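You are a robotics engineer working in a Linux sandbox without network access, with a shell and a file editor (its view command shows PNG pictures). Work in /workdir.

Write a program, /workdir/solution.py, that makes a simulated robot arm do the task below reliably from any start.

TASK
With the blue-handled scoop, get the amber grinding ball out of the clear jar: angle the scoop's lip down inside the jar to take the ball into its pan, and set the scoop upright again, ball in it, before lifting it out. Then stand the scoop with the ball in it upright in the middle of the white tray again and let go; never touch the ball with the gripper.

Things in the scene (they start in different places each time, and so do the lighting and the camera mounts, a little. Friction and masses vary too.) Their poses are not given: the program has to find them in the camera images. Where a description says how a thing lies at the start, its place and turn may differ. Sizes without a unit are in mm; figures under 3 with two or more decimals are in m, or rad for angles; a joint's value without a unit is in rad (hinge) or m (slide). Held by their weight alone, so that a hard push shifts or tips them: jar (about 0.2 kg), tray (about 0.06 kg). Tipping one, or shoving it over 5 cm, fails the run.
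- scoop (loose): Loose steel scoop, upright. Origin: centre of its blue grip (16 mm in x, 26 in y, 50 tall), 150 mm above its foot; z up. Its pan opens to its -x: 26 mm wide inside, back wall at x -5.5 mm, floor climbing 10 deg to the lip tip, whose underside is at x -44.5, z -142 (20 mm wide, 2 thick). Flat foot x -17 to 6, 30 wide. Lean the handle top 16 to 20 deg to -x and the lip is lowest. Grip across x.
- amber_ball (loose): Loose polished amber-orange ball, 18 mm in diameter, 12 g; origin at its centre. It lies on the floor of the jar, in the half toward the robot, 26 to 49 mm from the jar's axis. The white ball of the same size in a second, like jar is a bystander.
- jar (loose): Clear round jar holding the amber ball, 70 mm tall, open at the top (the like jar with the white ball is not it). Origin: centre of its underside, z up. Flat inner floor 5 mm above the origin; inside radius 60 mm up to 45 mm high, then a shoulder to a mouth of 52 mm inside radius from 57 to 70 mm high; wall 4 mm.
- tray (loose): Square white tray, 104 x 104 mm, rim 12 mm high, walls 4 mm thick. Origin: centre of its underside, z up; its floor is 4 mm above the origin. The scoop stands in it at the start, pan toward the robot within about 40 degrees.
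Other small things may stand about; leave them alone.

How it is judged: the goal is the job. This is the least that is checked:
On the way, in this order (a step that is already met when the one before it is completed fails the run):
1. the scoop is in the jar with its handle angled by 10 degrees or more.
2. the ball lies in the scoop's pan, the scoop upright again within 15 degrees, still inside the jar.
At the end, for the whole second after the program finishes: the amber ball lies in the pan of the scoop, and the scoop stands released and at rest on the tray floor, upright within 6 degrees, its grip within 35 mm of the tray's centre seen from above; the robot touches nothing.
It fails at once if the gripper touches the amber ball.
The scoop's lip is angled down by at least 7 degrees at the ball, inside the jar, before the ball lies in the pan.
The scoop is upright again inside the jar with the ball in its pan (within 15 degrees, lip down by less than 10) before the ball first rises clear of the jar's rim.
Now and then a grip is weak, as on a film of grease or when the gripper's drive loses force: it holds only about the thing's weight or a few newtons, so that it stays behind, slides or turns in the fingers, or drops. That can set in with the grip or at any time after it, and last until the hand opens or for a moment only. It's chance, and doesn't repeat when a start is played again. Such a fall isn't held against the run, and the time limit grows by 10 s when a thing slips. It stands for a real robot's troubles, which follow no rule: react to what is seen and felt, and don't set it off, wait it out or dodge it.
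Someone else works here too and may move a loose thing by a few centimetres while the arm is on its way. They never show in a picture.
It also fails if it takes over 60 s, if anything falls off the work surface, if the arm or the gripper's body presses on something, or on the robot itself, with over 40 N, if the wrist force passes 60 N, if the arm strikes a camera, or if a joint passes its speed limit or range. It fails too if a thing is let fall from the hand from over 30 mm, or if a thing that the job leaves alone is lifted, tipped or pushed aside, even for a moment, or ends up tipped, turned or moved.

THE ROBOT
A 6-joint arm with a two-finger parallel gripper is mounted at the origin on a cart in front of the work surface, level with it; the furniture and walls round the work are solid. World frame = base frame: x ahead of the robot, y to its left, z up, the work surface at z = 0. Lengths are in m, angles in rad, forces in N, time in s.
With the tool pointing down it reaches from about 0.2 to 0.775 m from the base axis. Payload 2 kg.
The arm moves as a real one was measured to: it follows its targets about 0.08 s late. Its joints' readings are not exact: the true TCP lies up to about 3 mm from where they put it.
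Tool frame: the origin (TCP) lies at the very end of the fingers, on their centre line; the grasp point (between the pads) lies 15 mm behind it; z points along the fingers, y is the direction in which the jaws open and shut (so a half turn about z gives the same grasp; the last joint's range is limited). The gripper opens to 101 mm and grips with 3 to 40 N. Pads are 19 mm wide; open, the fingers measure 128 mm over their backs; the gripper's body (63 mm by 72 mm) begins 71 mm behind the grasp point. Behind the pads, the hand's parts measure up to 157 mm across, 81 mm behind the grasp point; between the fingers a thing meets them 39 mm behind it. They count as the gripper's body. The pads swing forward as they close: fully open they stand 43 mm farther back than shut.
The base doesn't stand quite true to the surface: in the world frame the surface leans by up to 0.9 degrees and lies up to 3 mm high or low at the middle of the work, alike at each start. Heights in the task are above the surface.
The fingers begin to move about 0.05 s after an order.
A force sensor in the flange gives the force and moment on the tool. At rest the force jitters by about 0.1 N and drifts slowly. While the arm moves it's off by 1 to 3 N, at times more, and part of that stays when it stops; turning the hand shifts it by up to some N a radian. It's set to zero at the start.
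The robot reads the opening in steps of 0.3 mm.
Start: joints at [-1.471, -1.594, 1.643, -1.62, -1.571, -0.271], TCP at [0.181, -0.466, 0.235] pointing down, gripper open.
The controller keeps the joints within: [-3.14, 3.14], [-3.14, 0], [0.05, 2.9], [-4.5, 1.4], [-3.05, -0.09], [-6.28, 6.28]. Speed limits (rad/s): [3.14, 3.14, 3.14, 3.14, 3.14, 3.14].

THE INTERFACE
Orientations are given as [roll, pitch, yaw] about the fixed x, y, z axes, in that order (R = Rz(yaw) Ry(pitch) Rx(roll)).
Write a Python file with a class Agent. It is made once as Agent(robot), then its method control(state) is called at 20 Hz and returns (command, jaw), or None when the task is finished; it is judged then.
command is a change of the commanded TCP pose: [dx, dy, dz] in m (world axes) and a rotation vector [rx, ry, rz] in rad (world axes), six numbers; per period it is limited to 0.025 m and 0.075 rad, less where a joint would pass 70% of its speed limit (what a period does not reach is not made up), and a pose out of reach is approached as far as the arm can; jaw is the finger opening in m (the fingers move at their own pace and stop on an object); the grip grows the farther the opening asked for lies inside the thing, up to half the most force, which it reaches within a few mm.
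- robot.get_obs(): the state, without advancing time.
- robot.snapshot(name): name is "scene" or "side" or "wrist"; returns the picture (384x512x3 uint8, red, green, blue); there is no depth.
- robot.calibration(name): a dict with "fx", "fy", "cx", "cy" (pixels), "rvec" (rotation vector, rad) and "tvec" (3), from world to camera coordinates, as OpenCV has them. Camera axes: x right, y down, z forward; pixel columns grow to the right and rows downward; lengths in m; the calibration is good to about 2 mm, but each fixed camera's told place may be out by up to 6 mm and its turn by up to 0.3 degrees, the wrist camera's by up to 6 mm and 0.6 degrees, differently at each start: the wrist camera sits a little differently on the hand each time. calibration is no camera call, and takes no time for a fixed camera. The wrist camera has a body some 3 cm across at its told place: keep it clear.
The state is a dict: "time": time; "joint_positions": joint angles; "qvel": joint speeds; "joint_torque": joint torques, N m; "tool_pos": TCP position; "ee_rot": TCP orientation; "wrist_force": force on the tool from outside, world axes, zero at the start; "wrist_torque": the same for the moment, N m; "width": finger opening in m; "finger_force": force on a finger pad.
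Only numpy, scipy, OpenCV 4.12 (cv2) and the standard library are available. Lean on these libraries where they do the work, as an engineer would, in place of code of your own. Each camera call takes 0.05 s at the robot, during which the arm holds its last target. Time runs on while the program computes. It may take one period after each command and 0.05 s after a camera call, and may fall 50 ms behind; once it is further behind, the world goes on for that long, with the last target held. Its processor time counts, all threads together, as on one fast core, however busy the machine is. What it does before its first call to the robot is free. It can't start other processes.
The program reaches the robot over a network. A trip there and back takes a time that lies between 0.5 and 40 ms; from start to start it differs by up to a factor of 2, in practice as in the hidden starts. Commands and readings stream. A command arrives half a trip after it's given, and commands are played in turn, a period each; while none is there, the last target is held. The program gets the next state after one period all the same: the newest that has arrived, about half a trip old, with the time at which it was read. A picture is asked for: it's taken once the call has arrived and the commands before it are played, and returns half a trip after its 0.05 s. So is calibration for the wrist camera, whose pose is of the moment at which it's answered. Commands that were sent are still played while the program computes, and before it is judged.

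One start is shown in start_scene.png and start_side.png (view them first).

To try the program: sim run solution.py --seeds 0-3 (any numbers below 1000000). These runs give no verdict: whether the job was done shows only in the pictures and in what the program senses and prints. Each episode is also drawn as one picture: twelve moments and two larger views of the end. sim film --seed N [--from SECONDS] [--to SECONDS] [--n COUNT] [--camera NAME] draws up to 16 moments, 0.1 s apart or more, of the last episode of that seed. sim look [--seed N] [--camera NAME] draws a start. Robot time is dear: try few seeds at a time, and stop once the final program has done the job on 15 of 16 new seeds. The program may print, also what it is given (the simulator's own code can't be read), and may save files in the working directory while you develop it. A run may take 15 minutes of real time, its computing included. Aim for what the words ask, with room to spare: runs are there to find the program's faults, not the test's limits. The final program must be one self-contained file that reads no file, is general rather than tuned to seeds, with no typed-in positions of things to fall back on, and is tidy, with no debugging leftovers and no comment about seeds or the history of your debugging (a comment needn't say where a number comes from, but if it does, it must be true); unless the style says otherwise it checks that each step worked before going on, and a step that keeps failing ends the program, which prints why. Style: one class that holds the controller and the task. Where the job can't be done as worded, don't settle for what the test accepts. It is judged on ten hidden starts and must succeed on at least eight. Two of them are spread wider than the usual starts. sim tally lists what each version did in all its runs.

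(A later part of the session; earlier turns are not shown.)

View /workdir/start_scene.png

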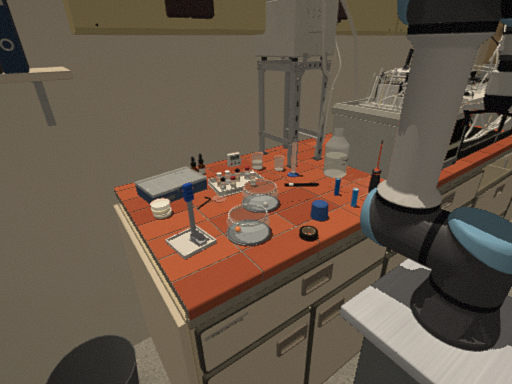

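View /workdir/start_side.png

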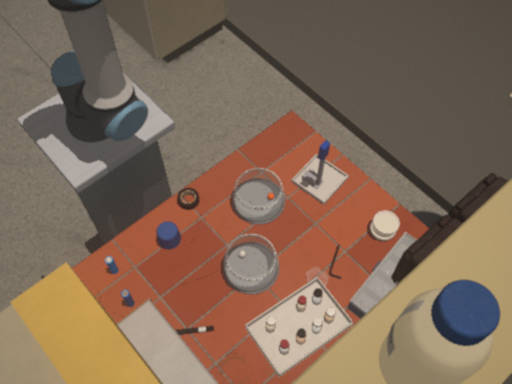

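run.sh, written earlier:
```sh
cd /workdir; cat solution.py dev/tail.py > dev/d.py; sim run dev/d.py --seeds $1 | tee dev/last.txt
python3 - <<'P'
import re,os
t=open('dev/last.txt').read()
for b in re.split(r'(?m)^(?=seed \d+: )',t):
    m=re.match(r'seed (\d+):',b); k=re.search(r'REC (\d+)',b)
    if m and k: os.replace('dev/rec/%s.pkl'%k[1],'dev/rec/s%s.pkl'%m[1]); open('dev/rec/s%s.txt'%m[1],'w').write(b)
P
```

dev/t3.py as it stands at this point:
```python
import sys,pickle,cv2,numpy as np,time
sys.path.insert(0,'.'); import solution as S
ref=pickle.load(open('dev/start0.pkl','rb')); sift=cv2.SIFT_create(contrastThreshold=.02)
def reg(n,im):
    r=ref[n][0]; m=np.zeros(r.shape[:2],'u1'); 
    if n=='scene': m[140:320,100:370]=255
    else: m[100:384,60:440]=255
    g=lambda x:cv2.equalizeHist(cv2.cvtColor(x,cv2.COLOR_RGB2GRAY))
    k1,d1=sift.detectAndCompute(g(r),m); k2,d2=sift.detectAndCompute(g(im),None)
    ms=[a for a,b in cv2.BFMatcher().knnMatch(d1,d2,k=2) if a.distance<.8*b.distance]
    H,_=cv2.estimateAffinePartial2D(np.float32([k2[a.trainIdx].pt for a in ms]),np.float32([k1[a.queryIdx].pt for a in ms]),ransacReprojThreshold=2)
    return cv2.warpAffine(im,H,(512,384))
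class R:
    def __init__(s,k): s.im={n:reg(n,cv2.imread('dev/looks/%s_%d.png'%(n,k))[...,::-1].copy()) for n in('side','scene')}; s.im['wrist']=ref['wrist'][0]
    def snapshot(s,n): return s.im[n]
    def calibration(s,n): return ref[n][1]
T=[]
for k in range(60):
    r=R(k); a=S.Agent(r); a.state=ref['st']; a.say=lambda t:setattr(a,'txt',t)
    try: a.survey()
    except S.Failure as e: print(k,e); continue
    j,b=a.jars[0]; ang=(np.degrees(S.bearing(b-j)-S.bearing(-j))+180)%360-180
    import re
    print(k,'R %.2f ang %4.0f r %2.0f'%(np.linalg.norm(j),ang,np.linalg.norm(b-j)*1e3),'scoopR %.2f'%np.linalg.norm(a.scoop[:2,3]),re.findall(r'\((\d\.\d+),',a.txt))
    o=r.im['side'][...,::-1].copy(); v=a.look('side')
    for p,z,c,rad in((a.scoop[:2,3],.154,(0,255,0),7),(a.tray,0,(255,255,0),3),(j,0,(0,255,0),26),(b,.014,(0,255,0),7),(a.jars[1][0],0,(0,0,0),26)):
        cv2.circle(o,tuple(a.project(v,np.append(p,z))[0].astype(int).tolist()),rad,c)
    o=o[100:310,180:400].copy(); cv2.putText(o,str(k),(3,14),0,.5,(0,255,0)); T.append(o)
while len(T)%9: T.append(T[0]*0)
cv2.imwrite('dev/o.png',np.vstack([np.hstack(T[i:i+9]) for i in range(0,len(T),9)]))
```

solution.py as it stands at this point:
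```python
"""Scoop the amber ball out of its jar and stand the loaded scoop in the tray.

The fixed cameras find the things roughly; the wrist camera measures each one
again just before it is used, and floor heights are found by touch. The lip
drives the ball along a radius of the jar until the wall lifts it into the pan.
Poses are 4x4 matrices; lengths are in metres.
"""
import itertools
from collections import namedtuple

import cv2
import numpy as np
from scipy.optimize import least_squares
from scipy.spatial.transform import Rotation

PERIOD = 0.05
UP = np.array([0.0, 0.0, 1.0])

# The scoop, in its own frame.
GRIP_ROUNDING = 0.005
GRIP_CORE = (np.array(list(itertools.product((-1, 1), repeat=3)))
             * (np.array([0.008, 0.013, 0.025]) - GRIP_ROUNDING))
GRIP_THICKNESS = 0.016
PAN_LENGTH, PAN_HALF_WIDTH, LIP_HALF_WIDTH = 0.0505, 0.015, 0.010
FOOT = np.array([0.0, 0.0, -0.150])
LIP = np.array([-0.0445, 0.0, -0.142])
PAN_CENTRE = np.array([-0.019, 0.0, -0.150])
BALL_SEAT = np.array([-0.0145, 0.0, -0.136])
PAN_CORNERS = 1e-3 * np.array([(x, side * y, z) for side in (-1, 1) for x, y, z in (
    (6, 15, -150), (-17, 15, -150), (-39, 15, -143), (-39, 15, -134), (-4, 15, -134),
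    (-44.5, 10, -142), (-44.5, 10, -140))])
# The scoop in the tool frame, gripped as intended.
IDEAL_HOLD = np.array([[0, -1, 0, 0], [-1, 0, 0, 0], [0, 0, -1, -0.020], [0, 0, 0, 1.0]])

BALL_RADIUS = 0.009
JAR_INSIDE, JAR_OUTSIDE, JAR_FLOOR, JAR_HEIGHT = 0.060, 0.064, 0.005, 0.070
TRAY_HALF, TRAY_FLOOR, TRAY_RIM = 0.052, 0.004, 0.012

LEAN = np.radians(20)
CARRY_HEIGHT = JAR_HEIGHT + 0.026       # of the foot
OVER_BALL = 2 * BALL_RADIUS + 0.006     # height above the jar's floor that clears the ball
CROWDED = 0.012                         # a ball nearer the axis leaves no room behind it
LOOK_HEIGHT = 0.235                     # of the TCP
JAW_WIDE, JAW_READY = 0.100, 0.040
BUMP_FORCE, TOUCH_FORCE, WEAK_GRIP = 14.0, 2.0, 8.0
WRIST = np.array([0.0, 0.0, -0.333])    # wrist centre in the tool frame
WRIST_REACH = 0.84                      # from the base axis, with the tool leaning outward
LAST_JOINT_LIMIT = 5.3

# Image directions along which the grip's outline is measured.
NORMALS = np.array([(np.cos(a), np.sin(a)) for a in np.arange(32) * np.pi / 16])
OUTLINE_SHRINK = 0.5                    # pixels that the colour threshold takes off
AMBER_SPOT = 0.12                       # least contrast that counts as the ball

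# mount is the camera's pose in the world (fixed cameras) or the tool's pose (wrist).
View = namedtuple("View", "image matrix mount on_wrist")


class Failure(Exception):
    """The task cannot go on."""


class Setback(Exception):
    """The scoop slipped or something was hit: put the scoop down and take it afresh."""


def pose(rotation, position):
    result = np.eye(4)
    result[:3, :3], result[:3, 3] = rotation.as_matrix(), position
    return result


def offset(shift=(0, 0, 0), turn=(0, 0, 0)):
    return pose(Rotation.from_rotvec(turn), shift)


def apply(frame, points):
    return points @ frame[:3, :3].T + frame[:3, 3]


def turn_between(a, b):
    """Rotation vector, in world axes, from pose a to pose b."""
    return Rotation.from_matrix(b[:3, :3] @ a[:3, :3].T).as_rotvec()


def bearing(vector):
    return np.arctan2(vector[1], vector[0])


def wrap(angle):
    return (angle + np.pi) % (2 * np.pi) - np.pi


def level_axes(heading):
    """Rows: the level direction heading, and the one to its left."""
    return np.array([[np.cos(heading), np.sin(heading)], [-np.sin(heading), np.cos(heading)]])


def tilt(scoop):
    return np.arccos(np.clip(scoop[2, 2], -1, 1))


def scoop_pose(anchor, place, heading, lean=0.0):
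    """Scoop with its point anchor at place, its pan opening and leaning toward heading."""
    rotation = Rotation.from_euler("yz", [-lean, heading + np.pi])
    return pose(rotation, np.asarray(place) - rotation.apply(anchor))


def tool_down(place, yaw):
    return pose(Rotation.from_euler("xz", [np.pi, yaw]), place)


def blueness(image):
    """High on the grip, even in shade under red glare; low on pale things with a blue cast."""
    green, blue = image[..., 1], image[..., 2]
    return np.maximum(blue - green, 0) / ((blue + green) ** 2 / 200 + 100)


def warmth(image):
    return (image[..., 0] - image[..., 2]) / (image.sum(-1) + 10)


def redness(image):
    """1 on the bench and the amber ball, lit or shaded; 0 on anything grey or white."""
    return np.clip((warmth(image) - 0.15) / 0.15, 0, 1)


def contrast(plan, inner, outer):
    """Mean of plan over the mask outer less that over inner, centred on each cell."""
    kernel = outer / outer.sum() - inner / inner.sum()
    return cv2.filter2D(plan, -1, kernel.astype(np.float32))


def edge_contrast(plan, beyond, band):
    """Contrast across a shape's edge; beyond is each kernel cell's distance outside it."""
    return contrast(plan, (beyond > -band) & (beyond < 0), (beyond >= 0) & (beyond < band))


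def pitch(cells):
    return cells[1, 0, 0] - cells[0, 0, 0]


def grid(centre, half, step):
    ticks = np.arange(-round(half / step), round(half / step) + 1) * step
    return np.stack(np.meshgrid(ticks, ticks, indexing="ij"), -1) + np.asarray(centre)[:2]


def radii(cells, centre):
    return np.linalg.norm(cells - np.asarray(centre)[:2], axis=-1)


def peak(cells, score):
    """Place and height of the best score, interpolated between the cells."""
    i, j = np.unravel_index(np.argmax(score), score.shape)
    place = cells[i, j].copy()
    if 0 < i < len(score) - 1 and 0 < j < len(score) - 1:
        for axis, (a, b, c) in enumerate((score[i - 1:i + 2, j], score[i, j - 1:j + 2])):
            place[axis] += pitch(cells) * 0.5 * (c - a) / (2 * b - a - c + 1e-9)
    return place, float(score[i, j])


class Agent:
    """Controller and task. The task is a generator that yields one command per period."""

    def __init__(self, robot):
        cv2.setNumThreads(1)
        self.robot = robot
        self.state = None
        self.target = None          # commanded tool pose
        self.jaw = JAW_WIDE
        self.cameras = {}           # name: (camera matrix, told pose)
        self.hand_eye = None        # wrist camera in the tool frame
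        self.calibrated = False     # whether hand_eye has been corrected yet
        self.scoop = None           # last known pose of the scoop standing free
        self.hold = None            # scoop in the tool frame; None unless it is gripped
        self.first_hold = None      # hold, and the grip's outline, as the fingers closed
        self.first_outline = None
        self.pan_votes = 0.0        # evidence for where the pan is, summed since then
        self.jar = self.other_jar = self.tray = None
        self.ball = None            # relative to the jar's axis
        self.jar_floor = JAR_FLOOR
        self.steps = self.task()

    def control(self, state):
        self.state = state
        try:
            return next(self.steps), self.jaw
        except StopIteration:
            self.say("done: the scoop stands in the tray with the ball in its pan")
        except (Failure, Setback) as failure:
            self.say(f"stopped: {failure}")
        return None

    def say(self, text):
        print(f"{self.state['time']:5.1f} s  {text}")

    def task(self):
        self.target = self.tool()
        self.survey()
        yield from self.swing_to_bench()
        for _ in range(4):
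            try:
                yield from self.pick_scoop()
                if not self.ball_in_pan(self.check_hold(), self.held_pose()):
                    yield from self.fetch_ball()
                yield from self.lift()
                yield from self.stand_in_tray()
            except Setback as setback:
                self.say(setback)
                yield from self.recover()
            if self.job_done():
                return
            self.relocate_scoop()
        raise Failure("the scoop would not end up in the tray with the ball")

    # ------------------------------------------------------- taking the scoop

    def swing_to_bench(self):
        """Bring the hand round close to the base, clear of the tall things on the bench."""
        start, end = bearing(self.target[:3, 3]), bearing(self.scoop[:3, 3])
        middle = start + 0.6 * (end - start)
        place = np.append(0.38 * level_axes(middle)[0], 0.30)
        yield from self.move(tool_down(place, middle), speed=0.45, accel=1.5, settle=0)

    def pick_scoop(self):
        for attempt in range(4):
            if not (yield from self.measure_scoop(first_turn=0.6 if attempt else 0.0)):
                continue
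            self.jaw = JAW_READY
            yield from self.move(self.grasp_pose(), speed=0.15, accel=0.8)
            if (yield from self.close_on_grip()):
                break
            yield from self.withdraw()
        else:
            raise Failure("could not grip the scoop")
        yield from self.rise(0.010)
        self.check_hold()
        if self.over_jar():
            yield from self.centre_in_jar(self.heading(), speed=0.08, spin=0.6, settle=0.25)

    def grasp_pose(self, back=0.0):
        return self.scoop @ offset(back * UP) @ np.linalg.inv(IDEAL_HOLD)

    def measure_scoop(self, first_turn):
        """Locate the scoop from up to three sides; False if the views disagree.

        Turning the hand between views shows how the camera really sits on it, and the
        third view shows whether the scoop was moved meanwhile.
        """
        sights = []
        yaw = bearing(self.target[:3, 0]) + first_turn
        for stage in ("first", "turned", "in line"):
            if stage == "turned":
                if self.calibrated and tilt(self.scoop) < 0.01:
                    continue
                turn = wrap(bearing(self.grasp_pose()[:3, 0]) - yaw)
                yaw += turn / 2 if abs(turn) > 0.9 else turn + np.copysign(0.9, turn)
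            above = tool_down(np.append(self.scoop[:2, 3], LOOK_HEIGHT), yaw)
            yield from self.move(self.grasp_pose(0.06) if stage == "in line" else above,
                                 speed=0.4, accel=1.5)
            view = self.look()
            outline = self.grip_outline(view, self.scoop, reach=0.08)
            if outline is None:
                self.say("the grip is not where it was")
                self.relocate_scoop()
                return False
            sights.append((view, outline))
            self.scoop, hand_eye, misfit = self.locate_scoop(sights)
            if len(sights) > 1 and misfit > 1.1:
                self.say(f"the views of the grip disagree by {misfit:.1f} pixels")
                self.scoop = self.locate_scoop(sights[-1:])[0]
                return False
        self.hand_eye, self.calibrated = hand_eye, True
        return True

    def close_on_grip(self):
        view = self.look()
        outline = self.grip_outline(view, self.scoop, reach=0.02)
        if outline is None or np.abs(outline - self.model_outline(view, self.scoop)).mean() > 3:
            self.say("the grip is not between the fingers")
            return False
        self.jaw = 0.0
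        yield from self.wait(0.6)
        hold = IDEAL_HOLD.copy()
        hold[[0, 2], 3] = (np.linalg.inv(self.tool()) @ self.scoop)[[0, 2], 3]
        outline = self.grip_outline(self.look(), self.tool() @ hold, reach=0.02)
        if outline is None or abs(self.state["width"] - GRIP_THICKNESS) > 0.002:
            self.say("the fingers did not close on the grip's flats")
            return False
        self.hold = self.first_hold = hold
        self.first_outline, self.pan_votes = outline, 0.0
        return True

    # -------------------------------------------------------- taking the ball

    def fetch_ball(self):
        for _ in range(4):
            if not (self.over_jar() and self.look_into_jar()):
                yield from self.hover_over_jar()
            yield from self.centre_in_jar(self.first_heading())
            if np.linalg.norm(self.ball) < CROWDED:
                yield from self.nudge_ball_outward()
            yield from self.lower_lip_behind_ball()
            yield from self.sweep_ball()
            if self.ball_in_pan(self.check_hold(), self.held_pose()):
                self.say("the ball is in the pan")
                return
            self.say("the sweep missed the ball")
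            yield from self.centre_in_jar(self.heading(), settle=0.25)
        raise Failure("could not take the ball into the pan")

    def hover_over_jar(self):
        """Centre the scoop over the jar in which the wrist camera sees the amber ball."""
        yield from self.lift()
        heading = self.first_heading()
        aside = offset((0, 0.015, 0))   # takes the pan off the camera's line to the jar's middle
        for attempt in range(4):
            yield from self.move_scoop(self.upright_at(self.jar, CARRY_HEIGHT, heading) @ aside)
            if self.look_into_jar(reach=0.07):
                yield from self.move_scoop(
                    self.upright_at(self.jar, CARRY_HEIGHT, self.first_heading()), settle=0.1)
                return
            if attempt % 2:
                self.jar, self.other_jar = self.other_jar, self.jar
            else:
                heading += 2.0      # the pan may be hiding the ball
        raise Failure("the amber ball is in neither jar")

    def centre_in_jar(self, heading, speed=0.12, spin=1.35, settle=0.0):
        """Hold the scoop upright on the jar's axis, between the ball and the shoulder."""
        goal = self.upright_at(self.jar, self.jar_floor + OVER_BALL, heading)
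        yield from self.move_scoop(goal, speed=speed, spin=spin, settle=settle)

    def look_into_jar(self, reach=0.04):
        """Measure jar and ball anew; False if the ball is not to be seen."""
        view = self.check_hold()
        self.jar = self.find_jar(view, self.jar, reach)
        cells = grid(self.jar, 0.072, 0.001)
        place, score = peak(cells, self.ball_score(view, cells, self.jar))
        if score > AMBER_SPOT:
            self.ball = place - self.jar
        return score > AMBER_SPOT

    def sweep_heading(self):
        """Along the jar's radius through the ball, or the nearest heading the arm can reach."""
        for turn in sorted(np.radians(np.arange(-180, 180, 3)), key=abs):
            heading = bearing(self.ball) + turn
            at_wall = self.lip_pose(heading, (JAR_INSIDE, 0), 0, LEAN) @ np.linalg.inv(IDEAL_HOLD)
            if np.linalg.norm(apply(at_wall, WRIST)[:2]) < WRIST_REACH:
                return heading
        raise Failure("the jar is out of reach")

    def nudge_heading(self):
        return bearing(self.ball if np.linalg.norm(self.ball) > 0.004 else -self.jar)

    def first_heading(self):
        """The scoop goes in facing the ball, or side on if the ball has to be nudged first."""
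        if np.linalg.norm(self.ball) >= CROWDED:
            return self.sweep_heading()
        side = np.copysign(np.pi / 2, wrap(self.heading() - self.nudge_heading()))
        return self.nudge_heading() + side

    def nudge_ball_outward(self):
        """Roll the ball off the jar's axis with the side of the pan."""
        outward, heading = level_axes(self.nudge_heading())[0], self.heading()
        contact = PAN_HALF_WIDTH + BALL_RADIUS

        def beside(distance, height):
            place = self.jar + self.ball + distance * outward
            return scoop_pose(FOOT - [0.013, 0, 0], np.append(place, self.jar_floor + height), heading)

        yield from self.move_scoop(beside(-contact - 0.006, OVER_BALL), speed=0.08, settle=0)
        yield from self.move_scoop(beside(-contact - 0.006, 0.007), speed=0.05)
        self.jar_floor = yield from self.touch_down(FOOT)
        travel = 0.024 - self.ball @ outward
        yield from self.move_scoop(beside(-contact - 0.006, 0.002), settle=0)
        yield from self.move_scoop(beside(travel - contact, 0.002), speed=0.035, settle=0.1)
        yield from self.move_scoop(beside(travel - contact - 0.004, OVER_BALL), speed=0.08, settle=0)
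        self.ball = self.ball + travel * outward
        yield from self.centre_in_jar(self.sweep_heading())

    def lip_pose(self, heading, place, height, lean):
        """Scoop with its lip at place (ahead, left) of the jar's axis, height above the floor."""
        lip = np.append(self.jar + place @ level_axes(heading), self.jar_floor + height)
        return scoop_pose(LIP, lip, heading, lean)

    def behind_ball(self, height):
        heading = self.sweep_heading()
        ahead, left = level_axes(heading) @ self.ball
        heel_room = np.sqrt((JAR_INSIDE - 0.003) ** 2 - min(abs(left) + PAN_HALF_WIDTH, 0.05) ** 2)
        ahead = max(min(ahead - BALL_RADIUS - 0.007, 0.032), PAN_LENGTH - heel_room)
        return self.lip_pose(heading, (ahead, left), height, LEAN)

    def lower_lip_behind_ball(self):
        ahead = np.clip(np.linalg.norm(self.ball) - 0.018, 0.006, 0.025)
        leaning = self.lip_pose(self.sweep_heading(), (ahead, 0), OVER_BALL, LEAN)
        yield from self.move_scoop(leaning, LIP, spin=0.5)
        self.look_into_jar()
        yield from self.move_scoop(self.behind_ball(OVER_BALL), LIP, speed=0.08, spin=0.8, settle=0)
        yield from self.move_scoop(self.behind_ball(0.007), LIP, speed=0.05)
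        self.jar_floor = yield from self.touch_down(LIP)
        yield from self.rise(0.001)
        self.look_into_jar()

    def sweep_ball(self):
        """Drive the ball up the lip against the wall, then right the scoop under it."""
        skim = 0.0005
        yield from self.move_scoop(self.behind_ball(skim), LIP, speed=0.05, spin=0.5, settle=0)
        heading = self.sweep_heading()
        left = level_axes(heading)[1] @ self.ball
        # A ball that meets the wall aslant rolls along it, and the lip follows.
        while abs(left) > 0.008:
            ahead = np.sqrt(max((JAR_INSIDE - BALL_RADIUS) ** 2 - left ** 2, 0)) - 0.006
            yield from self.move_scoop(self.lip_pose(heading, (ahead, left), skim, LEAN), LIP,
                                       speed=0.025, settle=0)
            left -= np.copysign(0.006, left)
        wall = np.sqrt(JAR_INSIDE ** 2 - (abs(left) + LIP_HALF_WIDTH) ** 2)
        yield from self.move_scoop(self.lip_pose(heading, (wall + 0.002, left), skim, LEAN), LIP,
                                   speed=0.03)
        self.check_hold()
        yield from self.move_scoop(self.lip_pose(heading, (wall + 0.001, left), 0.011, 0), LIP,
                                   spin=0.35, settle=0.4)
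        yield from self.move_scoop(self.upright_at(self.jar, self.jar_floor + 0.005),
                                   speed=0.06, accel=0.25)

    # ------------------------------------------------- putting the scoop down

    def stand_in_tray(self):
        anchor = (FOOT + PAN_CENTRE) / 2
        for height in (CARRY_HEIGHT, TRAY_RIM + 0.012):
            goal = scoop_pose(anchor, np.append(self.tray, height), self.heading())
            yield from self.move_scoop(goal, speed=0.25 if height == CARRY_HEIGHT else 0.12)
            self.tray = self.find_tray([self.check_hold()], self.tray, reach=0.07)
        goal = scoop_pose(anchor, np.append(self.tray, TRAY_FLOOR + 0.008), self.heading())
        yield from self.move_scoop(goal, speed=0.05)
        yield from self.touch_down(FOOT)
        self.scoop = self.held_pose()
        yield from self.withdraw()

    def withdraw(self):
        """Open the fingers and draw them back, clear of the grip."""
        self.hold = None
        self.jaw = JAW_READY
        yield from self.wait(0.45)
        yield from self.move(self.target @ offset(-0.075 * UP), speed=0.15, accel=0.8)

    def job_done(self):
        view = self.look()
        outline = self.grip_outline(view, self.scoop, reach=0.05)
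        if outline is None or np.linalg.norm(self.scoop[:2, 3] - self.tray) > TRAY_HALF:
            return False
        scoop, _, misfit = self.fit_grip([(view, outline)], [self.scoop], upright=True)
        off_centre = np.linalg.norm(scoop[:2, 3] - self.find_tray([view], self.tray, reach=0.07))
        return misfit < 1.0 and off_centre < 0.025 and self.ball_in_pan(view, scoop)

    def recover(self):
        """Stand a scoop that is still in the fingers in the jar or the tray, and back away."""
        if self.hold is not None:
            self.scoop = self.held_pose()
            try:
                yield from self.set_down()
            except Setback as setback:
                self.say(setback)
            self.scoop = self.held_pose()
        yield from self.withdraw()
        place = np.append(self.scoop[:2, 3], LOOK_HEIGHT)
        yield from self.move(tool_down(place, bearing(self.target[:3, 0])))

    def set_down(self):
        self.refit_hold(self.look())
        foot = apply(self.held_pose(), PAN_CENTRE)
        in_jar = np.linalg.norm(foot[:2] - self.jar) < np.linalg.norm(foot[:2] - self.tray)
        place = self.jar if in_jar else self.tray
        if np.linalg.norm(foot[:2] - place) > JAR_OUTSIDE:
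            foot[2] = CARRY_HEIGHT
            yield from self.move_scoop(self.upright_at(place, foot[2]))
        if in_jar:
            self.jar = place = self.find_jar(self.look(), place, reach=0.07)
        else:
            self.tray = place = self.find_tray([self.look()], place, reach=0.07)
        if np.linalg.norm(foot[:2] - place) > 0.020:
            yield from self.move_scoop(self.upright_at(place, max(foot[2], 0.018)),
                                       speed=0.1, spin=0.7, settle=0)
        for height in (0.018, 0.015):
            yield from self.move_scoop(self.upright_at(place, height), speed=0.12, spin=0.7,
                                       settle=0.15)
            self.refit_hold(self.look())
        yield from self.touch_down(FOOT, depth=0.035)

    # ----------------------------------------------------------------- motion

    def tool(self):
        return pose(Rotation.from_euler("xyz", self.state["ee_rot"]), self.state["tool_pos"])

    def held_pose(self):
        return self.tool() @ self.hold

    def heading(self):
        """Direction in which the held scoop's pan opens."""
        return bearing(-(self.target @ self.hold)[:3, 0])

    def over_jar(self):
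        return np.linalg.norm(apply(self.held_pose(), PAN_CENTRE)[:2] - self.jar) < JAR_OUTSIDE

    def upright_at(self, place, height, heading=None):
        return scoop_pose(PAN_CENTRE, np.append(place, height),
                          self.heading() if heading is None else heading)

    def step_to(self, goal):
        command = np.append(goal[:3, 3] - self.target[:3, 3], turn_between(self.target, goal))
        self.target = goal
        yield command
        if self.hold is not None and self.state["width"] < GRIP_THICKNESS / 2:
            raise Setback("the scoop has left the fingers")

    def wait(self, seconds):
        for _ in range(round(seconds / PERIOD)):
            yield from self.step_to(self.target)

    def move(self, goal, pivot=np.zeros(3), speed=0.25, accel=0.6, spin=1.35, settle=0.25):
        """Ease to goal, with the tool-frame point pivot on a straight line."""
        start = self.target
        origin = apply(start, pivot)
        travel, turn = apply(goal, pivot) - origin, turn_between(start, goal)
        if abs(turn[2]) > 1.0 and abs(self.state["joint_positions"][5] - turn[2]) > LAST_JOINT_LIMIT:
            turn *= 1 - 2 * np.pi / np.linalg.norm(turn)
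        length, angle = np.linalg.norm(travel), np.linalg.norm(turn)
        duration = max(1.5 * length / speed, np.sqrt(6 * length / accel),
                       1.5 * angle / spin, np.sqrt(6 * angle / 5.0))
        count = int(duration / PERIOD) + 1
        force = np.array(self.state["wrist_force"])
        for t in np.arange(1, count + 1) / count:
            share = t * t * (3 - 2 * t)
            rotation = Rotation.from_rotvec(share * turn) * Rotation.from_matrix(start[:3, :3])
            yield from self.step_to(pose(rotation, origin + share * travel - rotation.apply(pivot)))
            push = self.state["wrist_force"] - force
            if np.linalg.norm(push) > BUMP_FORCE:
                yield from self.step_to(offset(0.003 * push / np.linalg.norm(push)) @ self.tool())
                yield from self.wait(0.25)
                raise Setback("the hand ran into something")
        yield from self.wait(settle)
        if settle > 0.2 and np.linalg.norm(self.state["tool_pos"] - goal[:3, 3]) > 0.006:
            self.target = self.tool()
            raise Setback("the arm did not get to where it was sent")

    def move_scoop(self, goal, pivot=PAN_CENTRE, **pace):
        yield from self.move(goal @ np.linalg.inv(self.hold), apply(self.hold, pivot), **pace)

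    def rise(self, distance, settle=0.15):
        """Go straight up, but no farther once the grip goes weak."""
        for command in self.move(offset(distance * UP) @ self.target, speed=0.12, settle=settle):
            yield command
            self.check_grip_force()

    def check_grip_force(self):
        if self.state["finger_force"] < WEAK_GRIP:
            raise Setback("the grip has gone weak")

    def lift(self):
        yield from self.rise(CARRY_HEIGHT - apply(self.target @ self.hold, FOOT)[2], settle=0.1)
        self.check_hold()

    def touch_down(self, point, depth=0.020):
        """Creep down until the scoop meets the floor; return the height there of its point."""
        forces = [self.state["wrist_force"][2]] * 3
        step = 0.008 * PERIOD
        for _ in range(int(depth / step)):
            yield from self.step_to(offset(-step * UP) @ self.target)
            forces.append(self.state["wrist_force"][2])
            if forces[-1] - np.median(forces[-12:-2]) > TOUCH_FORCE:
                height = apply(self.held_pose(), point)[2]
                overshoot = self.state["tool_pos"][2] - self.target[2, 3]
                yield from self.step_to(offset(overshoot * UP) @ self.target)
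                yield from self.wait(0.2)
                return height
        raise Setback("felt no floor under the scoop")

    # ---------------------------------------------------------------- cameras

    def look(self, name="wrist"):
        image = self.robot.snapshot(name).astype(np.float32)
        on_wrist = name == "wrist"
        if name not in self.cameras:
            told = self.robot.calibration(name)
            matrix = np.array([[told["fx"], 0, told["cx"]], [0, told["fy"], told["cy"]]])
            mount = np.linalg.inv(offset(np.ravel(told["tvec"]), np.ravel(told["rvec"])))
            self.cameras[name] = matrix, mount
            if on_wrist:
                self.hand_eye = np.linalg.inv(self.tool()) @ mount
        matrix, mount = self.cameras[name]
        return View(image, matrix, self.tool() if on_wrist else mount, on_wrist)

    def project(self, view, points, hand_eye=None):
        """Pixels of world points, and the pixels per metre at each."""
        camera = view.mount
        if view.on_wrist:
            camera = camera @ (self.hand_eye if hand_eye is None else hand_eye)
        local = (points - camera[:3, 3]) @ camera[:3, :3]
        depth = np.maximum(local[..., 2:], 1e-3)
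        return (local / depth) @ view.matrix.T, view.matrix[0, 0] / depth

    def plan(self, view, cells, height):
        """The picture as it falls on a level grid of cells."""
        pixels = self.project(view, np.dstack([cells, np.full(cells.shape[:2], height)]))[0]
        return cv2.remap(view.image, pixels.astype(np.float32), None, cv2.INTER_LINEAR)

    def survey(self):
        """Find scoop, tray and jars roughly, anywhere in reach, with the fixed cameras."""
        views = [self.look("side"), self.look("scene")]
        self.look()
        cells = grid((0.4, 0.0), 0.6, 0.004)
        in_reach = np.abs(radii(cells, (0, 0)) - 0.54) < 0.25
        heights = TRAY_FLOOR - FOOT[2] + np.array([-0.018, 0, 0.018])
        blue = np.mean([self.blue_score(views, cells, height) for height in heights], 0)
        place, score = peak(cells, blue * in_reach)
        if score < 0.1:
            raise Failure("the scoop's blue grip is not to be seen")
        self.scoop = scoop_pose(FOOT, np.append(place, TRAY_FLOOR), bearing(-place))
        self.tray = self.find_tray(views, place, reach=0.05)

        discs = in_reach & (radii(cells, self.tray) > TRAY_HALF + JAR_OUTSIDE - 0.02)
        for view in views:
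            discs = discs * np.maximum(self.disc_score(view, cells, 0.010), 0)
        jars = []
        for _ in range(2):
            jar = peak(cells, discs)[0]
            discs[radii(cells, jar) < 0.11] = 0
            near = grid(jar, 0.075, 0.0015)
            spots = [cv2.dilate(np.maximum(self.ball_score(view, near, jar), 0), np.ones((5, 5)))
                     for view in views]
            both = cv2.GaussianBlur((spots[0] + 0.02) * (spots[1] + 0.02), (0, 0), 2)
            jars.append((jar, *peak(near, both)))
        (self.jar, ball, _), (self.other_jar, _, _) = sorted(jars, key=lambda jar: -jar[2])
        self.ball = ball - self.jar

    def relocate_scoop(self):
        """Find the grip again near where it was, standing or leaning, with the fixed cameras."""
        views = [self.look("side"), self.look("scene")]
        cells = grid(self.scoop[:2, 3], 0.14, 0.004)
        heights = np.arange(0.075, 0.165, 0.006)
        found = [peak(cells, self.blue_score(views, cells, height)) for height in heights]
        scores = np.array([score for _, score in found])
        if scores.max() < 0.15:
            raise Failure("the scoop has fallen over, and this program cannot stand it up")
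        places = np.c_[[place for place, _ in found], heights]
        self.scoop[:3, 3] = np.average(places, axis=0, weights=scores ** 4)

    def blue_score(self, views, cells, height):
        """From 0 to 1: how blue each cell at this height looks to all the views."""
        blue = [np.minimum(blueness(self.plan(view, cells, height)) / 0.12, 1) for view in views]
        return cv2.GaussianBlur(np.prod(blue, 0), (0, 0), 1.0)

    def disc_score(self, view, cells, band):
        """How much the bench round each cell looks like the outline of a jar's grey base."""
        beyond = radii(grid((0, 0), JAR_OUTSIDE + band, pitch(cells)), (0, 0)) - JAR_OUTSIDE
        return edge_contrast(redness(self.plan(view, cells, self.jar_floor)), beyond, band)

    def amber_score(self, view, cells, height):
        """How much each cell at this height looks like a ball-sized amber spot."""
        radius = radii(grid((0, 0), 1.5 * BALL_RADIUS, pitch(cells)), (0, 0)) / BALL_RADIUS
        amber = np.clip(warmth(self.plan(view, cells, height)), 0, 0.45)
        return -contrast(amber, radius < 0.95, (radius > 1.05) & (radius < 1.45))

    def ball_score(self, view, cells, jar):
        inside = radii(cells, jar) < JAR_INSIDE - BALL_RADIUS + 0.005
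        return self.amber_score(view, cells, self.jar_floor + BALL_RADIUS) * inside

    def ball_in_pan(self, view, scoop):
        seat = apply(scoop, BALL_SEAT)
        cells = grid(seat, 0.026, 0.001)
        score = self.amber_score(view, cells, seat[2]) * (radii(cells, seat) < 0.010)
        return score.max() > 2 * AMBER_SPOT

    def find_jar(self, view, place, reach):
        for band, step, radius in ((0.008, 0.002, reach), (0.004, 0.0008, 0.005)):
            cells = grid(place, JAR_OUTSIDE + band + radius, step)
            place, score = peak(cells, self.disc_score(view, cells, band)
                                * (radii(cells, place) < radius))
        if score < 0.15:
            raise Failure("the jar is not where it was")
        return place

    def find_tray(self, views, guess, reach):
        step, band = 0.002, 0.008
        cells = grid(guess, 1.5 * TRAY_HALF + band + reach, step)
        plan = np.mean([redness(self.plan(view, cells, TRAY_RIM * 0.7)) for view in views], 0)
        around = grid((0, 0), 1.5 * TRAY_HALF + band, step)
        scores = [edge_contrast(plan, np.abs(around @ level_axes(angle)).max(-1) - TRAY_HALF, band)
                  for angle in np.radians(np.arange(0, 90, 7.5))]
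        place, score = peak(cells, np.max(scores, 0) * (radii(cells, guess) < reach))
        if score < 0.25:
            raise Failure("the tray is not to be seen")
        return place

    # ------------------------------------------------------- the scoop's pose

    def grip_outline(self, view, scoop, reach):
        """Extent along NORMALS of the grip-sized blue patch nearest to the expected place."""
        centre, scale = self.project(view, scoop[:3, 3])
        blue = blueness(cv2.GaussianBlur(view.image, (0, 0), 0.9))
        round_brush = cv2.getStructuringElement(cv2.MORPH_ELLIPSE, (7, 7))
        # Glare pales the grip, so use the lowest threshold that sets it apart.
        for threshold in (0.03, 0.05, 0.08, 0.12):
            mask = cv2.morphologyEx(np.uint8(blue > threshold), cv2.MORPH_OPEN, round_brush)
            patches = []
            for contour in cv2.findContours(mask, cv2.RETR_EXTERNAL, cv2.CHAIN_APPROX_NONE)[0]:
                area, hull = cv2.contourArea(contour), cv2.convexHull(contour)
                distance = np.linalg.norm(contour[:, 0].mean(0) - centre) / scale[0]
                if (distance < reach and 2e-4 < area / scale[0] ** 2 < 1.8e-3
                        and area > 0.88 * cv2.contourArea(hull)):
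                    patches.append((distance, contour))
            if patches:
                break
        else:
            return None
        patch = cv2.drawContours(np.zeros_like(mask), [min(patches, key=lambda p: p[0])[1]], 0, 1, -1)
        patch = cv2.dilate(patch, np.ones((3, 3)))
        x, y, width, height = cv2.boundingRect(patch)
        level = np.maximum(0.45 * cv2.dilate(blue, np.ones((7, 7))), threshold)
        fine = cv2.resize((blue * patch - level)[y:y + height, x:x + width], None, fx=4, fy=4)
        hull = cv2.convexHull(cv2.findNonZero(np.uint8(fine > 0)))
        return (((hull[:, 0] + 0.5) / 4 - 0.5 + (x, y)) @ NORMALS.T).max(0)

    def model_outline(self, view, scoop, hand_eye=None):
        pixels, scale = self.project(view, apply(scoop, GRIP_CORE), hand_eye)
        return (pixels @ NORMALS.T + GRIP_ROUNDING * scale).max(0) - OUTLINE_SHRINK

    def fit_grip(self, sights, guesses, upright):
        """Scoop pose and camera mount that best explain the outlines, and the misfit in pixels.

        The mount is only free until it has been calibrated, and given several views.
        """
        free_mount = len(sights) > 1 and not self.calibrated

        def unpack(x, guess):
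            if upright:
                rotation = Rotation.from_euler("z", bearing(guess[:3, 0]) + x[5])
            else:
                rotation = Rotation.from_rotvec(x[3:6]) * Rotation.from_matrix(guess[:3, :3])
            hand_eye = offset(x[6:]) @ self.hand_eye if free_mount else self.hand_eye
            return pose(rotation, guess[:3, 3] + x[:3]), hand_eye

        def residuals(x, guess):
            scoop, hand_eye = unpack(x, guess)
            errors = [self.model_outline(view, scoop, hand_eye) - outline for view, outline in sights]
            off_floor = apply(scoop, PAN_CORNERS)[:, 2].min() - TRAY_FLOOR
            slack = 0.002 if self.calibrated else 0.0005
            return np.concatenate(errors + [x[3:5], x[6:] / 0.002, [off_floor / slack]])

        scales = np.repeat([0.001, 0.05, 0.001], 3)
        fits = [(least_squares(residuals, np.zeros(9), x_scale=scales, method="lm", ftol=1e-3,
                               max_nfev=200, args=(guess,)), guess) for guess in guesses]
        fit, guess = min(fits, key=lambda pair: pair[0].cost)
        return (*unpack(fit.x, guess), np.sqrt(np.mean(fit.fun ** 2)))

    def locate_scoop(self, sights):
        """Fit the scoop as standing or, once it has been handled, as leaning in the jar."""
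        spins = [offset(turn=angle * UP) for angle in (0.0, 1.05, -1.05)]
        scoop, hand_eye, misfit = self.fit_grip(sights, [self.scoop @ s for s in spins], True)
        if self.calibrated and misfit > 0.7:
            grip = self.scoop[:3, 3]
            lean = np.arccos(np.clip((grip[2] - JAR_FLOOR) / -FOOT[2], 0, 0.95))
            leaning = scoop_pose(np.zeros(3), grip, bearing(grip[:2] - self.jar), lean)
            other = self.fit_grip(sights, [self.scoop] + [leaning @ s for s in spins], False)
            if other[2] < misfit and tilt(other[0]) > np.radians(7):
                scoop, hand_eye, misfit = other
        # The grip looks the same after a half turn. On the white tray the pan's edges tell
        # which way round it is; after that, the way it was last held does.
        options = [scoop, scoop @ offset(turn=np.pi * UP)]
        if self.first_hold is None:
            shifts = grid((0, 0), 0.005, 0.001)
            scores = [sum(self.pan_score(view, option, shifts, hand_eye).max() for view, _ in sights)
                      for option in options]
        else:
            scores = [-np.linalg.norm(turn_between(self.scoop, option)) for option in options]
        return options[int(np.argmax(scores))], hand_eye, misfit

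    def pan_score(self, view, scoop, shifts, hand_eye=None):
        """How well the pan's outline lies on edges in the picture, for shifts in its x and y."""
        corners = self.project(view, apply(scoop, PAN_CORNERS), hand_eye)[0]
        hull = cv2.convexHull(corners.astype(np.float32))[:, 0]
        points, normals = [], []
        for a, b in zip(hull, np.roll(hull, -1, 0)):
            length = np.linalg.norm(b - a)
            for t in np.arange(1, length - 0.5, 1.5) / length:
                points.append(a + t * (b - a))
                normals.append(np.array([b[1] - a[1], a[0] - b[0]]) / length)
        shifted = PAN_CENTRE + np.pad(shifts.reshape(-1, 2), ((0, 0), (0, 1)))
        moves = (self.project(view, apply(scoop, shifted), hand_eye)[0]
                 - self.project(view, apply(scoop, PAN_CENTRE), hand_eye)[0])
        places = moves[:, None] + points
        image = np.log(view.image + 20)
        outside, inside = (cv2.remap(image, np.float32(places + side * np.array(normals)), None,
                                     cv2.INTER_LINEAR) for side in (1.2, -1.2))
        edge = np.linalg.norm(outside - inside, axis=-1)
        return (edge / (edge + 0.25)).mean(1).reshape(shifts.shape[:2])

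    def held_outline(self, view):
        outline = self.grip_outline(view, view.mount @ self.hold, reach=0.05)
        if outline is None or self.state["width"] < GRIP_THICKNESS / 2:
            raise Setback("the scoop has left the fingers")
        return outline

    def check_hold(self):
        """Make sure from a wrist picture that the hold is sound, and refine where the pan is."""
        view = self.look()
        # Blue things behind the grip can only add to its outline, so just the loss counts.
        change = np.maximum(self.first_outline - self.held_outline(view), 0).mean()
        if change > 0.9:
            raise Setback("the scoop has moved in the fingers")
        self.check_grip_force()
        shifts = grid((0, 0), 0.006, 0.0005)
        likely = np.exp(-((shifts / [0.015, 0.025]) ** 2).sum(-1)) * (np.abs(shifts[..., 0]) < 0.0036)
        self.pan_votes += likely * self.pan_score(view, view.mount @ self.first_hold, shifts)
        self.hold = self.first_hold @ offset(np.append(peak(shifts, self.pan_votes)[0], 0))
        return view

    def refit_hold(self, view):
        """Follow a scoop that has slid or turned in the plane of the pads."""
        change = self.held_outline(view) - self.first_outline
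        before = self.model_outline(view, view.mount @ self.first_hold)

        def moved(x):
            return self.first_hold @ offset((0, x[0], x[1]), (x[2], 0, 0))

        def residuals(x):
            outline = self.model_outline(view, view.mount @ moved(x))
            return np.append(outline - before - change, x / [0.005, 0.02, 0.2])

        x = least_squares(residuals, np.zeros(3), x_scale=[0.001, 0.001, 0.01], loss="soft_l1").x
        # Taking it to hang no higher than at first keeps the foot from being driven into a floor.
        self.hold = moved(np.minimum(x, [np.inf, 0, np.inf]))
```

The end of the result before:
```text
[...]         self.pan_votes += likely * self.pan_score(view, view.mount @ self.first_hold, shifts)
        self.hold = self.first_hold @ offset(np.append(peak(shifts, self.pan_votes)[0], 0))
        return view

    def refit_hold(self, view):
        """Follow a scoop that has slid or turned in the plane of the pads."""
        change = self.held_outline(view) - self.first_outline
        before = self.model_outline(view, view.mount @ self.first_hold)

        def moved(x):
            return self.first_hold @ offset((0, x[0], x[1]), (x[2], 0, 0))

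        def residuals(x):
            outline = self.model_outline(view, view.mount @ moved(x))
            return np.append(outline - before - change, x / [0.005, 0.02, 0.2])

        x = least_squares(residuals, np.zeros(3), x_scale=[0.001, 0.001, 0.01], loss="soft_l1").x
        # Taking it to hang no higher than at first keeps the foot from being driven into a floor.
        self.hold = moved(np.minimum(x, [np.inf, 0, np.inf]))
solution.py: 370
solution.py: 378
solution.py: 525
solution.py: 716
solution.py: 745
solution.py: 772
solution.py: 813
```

```bash
cd /workdir; python3 - <<'E'
s=open('solution.py').read()
def rep(a,b):
    global s
    assert a in s,a
    s=s.replace(a,b)
rep('''        if self.hold is not None:
            self.scoop = self.held_pose()
            try:
                yield from self.set_down()
            except Setback as setback:
                self.say(setback)
            self.scoop = self.held_pose()
        yield from self.withdraw()
''','''        if self.hold is not None:
            for _ in range(3):
                try:
                    if not self.fingers_empty():
                        yield from self.set_down()
                    break
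                except Setback as setback:
                    self.say(setback)
                    if apply(self.held_pose(), FOOT)[2] < 0.030:
                        break
            else:
                raise Failure("could not put the scoop down")
            self.scoop = self.held_pose()
        yield from self.withdraw()
''')
rep('''self.hold is not None and self.state["width"] < GRIP_THICKNESS / 2:''','''self.hold is not None and self.fingers_empty():''')
rep('''    def over_jar(self):''','''    def fingers_empty(self):
        return self.state["width"] < GRIP_THICKNESS / 2

    def over_jar(self):''')
a=s.index("    def held_outline"); b=s.index("        self.check_grip_force()\n        shifts")
s=s[:a]+'''    def check_hold(self):
        """Make sure from a wrist picture that the hold is sound, and refine where the pan is."""
        view = self.look()
        outline = self.grip_outline(view, view.mount @ self.hold, reach=0.05)
        # Blue things behind the grip can only add to its outline, so just the loss counts.
        if outline is None or np.maximum(self.first_outline - outline, 0).mean() > 0.9:
            raise Setback("the scoop has moved in the fingers")
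'''+s[b:]
rep('''        change = self.held_outline(view) - self.first_outline
''','''        outline = self.grip_outline(view, view.mount @ self.hold, reach=0.05)
        if outline is None:
            return
        change = outline - self.first_outline
''')
rep('''            outline = self.model_outline(view, view.mount @ moved(x))
            return np.append(outline - before''','''            after = self.model_outline(view, view.mount @ moved(x))
            return np.append(after - before''')
rep('''        if scores.max() < 0.15:
            raise Failure("the scoop has fallen over, and this program cannot stand it up")
        places = np.c_[[place for place, _ in found], heights]
        self.scoop[:3, 3] = np.average(places, axis=0, weights=scores ** 4)
''','''        places = np.c_[[place for place, _ in found], heights]
        if scores.max() > 0.4:
            best = places[np.argmax(np.convolve(scores, np.ones(5), "same"))]
            near = np.linalg.norm(places - best, axis=1) < 0.04
            self.scoop[:3, 3] = np.average(places[near], axis=0, weights=scores[near] ** 4 + 1e-9)
''')
rep('''            if len(sights) > 1 and misfit > 1.1:''','''            if tilt(self.scoop) > np.radians(58):
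                raise Failure("the scoop lies on its side, and this program cannot stand it up")
            if len(sights) > 1 and misfit > 1.1:''')
rep('"could not grip the scoop"','"could not find and grip the scoop"')
rep("> 2 * AMBER_SPOT","> 1.5 * AMBER_SPOT")
rep("if score < 0.25:","if score < 0.15:")
rep('''        yield from self.move_scoop(beside(travel - contact - 0.004, OVER_BALL), speed=0.08, settle=0)
''','''        yield from self.move_scoop(beside(travel - contact - 0.004, OVER_BALL),
                                   speed=0.08, settle=0)
''')
rep('''            return scoop_pose(FOOT - [0.013, 0, 0], np.append(place, self.jar_floor + height), heading)
''','''            return scoop_pose(side, np.append(place, self.jar_floor + height), heading)
''')
rep("        contact = PAN_HALF_WIDTH + BALL_RADIUS\n","        side, contact = FOOT - [0.013, 0, 0], PAN_HALF_WIDTH + BALL_RADIUS\n")
rep('''        if abs(turn[2]) > 1.0 and abs(self.state["joint_positions"][5] - turn[2]) > LAST_JOINT_LIMIT:
            turn *= 1 - 2 * np.pi / np.linalg.norm(turn)
''','''        last_joint = self.state["joint_positions"][5] - turn[2]
        if abs(turn[2]) > 1.0 and abs(last_joint) > LAST_JOINT_LIMIT:
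            turn *= 1 - 2 * np.pi / np.linalg.norm(turn)    # the long way round
''')
rep('''        patch = cv2.drawContours(np.zeros_like(mask), [min(patches, key=lambda p: p[0])[1]], 0, 1, -1)
        patch = cv2.dilate(patch, np.ones((3, 3)))
''','''        nearest = min(patches, key=lambda patch: patch[0])[1]
        patch = cv2.drawContours(np.zeros_like(mask), [nearest], 0, 1, cv2.FILLED)
        patch = cv2.dilate(patch, np.ones((3, 3)))
''')
rep("hand_eye) - outline for view, outline in sights]","hand_eye) - seen for view, seen in sights]")
rep('''            scores = [sum(self.pan_score(view, option, shifts, hand_eye).max() for view, _ in sights)
                      for option in options]''','''            scores = [sum(self.pan_score(view, option, shifts, hand_eye).max()
                          for view, _ in sights) for option in options]''')
rep('''        likely = np.exp(-((shifts / [0.015, 0.025]) ** 2).sum(-1)) * (np.abs(shifts[..., 0]) < 0.0036)
''','''        likely = np.exp(-((shifts / [0.015, 0.025]) ** 2).sum(-1))
        likely[np.abs(shifts[..., 0]) > 0.0036] = 0     # the pads fix the scoop's x
''')
rep('''        return misfit < 1.0 and off_centre''','''        self.say(f"the grip is {1e3 * off_centre:.0f} mm from the tray's centre")
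        return misfit < 1.0 and off_centre''')
rep('''        outward, heading = level_axes''','''        self.say("nudging the ball off the jar's axis")
        outward, heading = level_axes''')
rep('''        self.first_outline, self.pan_votes = outline, 0.0
''','''        self.first_outline, self.pan_votes = outline, 0.0
        self.say("gripped the scoop")
''')
open('solution.py','w').write(s)
t=open('dev/t3.py').read()
t=t[:t.index("T=[]")]+'''
W=[]
for k in range(60):
    r=R(k); a=S.Agent(r); a.state=ref['st']
    try: a.survey()
    except S.Failure as e: print(k,e); continue
    o=[]
    for n in('side','scene'):
        c=S.grid(a.jar,.08,.002); w=S.warmth(a.plan(a.look(n),c,.005)); rr=S.radii(c,a.jar)
        o+=[np.median(w[rr<.05]),np.median(w[(rr>.07)&(rr<.08)])]
    W.append(o+[np.linalg.norm(a.jar),np.linalg.norm(a.scoop[:2,3]-a.tray)])
W=np.array(W); print(W.min(0).round(2),W.max(0).round(2),W.argmax(0),W.argmin(0))
'''
open('dev/t6.py','w').write(t)
E
python3 dev/t6.py; python3 -m pyflakes solution.py 2>&1 | head; awk 'length>100{print FNR}' solution.py
```

```text
50 the scoop's blue grip is not to be seen
[-0.01  0.21 -0.01  0.22  0.46  0.  ] [0.04 0.35 0.06 0.39 0.71 0.03] [10 15 48 17 58 13] [ 6 30 32 28 27 24]
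```

```bash
cd /workdir; sim run solution.py --seeds 2000-2007 | tee dev/fin1.txt | grep -v -e printed
```

```text
seed 2000: ran (14.45 s, 0.1 s of it while the program computed)
  peaks (forces smoothed over 0.04 s; joint_speed as a share of its limit): {'wrist_N': 1.28, 'joint_speed': 0.42}
      5.0 s  the views of the grip disagree by 3.1 pixels
      7.6 s  the views of the grip disagree by 4.7 pixels
     10.3 s  the views of the grip disagree by 5.1 pixels
     13.1 s  the views of the grip disagree by 4.6 pixels
     13.1 s  stopped: could not find and grip the scoop
seed 2001: ran (33.22 s, 0.1 s of it while the program computed)
  peaks (forces smoothed over 0.04 s; joint_speed as a share of its limit): {'wrist_N': 8.06, 'joint_speed': 0.52}
      8.4 s  gripped the scoop
     23.9 s  the ball is in the pan
     31.9 s  the grip is 9 mm from the tray's centre
     31.9 s  done: the scoop stands in the tray with the ball in its pan
seed 2002: ran (35.3 s, 0.09 s of it while the program computed)
  peaks (forces smoothed over 0.04 s; joint_speed as a share of its limit): {'wrist_N': 8.04, 'joint_speed': 0.53}
      8.3 s  gripped the scoop
     25.7 s  the ball is in the pan
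     33.9 s  the grip is 10 mm from the tray's centre
     33.9 s  done: the scoop stands in the tray with the ball in its pan
seed 2003: ran (32.92 s, 0.09 s of it while the program computed)
  peaks (forces smoothed over 0.04 s; joint_speed as a share of its limit): {'wrist_N': 6.11, 'joint_speed': 0.44}
      8.6 s  gripped the scoop
     23.9 s  the ball is in the pan
     31.6 s  the grip is 6 mm from the tray's centre
     31.6 s  done: the scoop stands in the tray with the ball in its pan
seed 2004: ran (34.12 s, 0.1 s of it while the program computed)
  peaks (forces smoothed over 0.04 s; joint_speed as a share of its limit): {'wrist_N': 7.01, 'joint_speed': 0.57}
      7.6 s  gripped the scoop
     25.0 s  the ball is in the pan
     32.8 s  the grip is 7 mm from the tray's centre
     32.8 s  done: the scoop stands in the tray with the ball in its pan
seed 2005: ran (35.22 s, 0.09 s of it while the program computed)
  peaks (forces smoothed over 0.04 s; joint_speed as a share of its limit): {'wrist_N': 4.72, 'joint_speed': 0.48}
      9.5 s  gripped the scoop
     25.9 s  the ball is in the pan
     33.9 s  the grip is 8 mm from the tray's centre
     33.9 s  done: the scoop stands in the tray with the ball in its pan
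seed 2006: ran (40.52 s, 0.1 s of it while the program computed)
  peaks (forces smoothed over 0.04 s; joint_speed as a share of its limit): {'wrist_N': 2.68, 'joint_speed': 0.41}
      7.9 s  gripped the scoop
     13.5 s  nudging the ball off the jar's axis
     30.8 s  the ball is in the pan
     39.2 s  the grip is 7 mm from the tray's centre
     39.2 s  done: the scoop stands in the tray with the ball in its pan
seed 2007: ran (33.96 s, 0.1 s of it while the program computed)
  peaks (forces smoothed over 0.04 s; joint_speed as a share of its limit): {'wrist_N': 2.18, 'joint_speed': 0.37}
      7.3 s  gripped the scoop
     24.2 s  the ball is in the pan
     32.6 s  the grip is 10 mm from the tray's centre
     32.6 s  done: the scoop stands in the tray with the ball in its pan
seed 2000 drawn, picture: /workdir/pics/film_39_2000.png
seed 2001 drawn, picture: /workdir/pics/film_39_2001.png
seed 2002 drawn, picture: /workdir/pics/film_39_2002.png
seed 2003 drawn, picture: /workdir/pics/film_39_2003.png
seed 2004 drawn, picture: /workdir/pics/film_39_2004.png
seed 2005 drawn, picture: /workdir/pics/film_39_2005.png
seed 2006 drawn, picture: /workdir/pics/film_39_2006.png
seed 2007 drawn, picture: /workdir/pics/film_39_2007.png
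8 run
```

```bash
cd /workdir; bash dev/run.sh 2000 >/dev/null; python3 - <<'E'
import sys,pickle,cv2,numpy as np
sys.path.insert(0,'.'); import solution as S
pics,cal,log=pickle.load(open('dev/rec/s2000.pkl','rb'))
t=[]
for p in pics[3:9]:
    b=S.blueness(cv2.GaussianBlur(p['im'].astype('f4'),(0,0),.9)); print(p['scoop'][:3,3],np.degrees(S.bearing(p['scoop'][:3,0])))
    t.append(np.vstack([cv2.resize(x[100:260,160:310],None,fx=2,fy=2) for x in (p['im'][...,::-1],cv2.applyColorMap(np.uint8(np.clip(b*1000,0,255)),cv2.COLORMAP_JET))]))
top=np.hstack([pics[i]['im'][...,::-1] for i in (0,1,3)]); top=np.pad(top,((0,0),(0,1800-top.shape[1]),(0,0)))
cv2.imwrite('dev/o.png',np.vstack([top,np.hstack(t)]))
E
```

View /workdir/dev/o.png

```text
[0.62404729 0.16329572 0.154     ] 14.6639134655882
[0.62138875 0.16566635 0.15227002] -55.000033253447576
[0.62804436 0.16709785 0.1517463 ] -105.09345119579852
[0.62430217 0.17105293 0.15015509] -71.7724409152674
[0.63073294 0.16683991 0.15100843] 108.72932882483865
[0.62857774 0.17223089 0.14952796] -105.22973827633234
```

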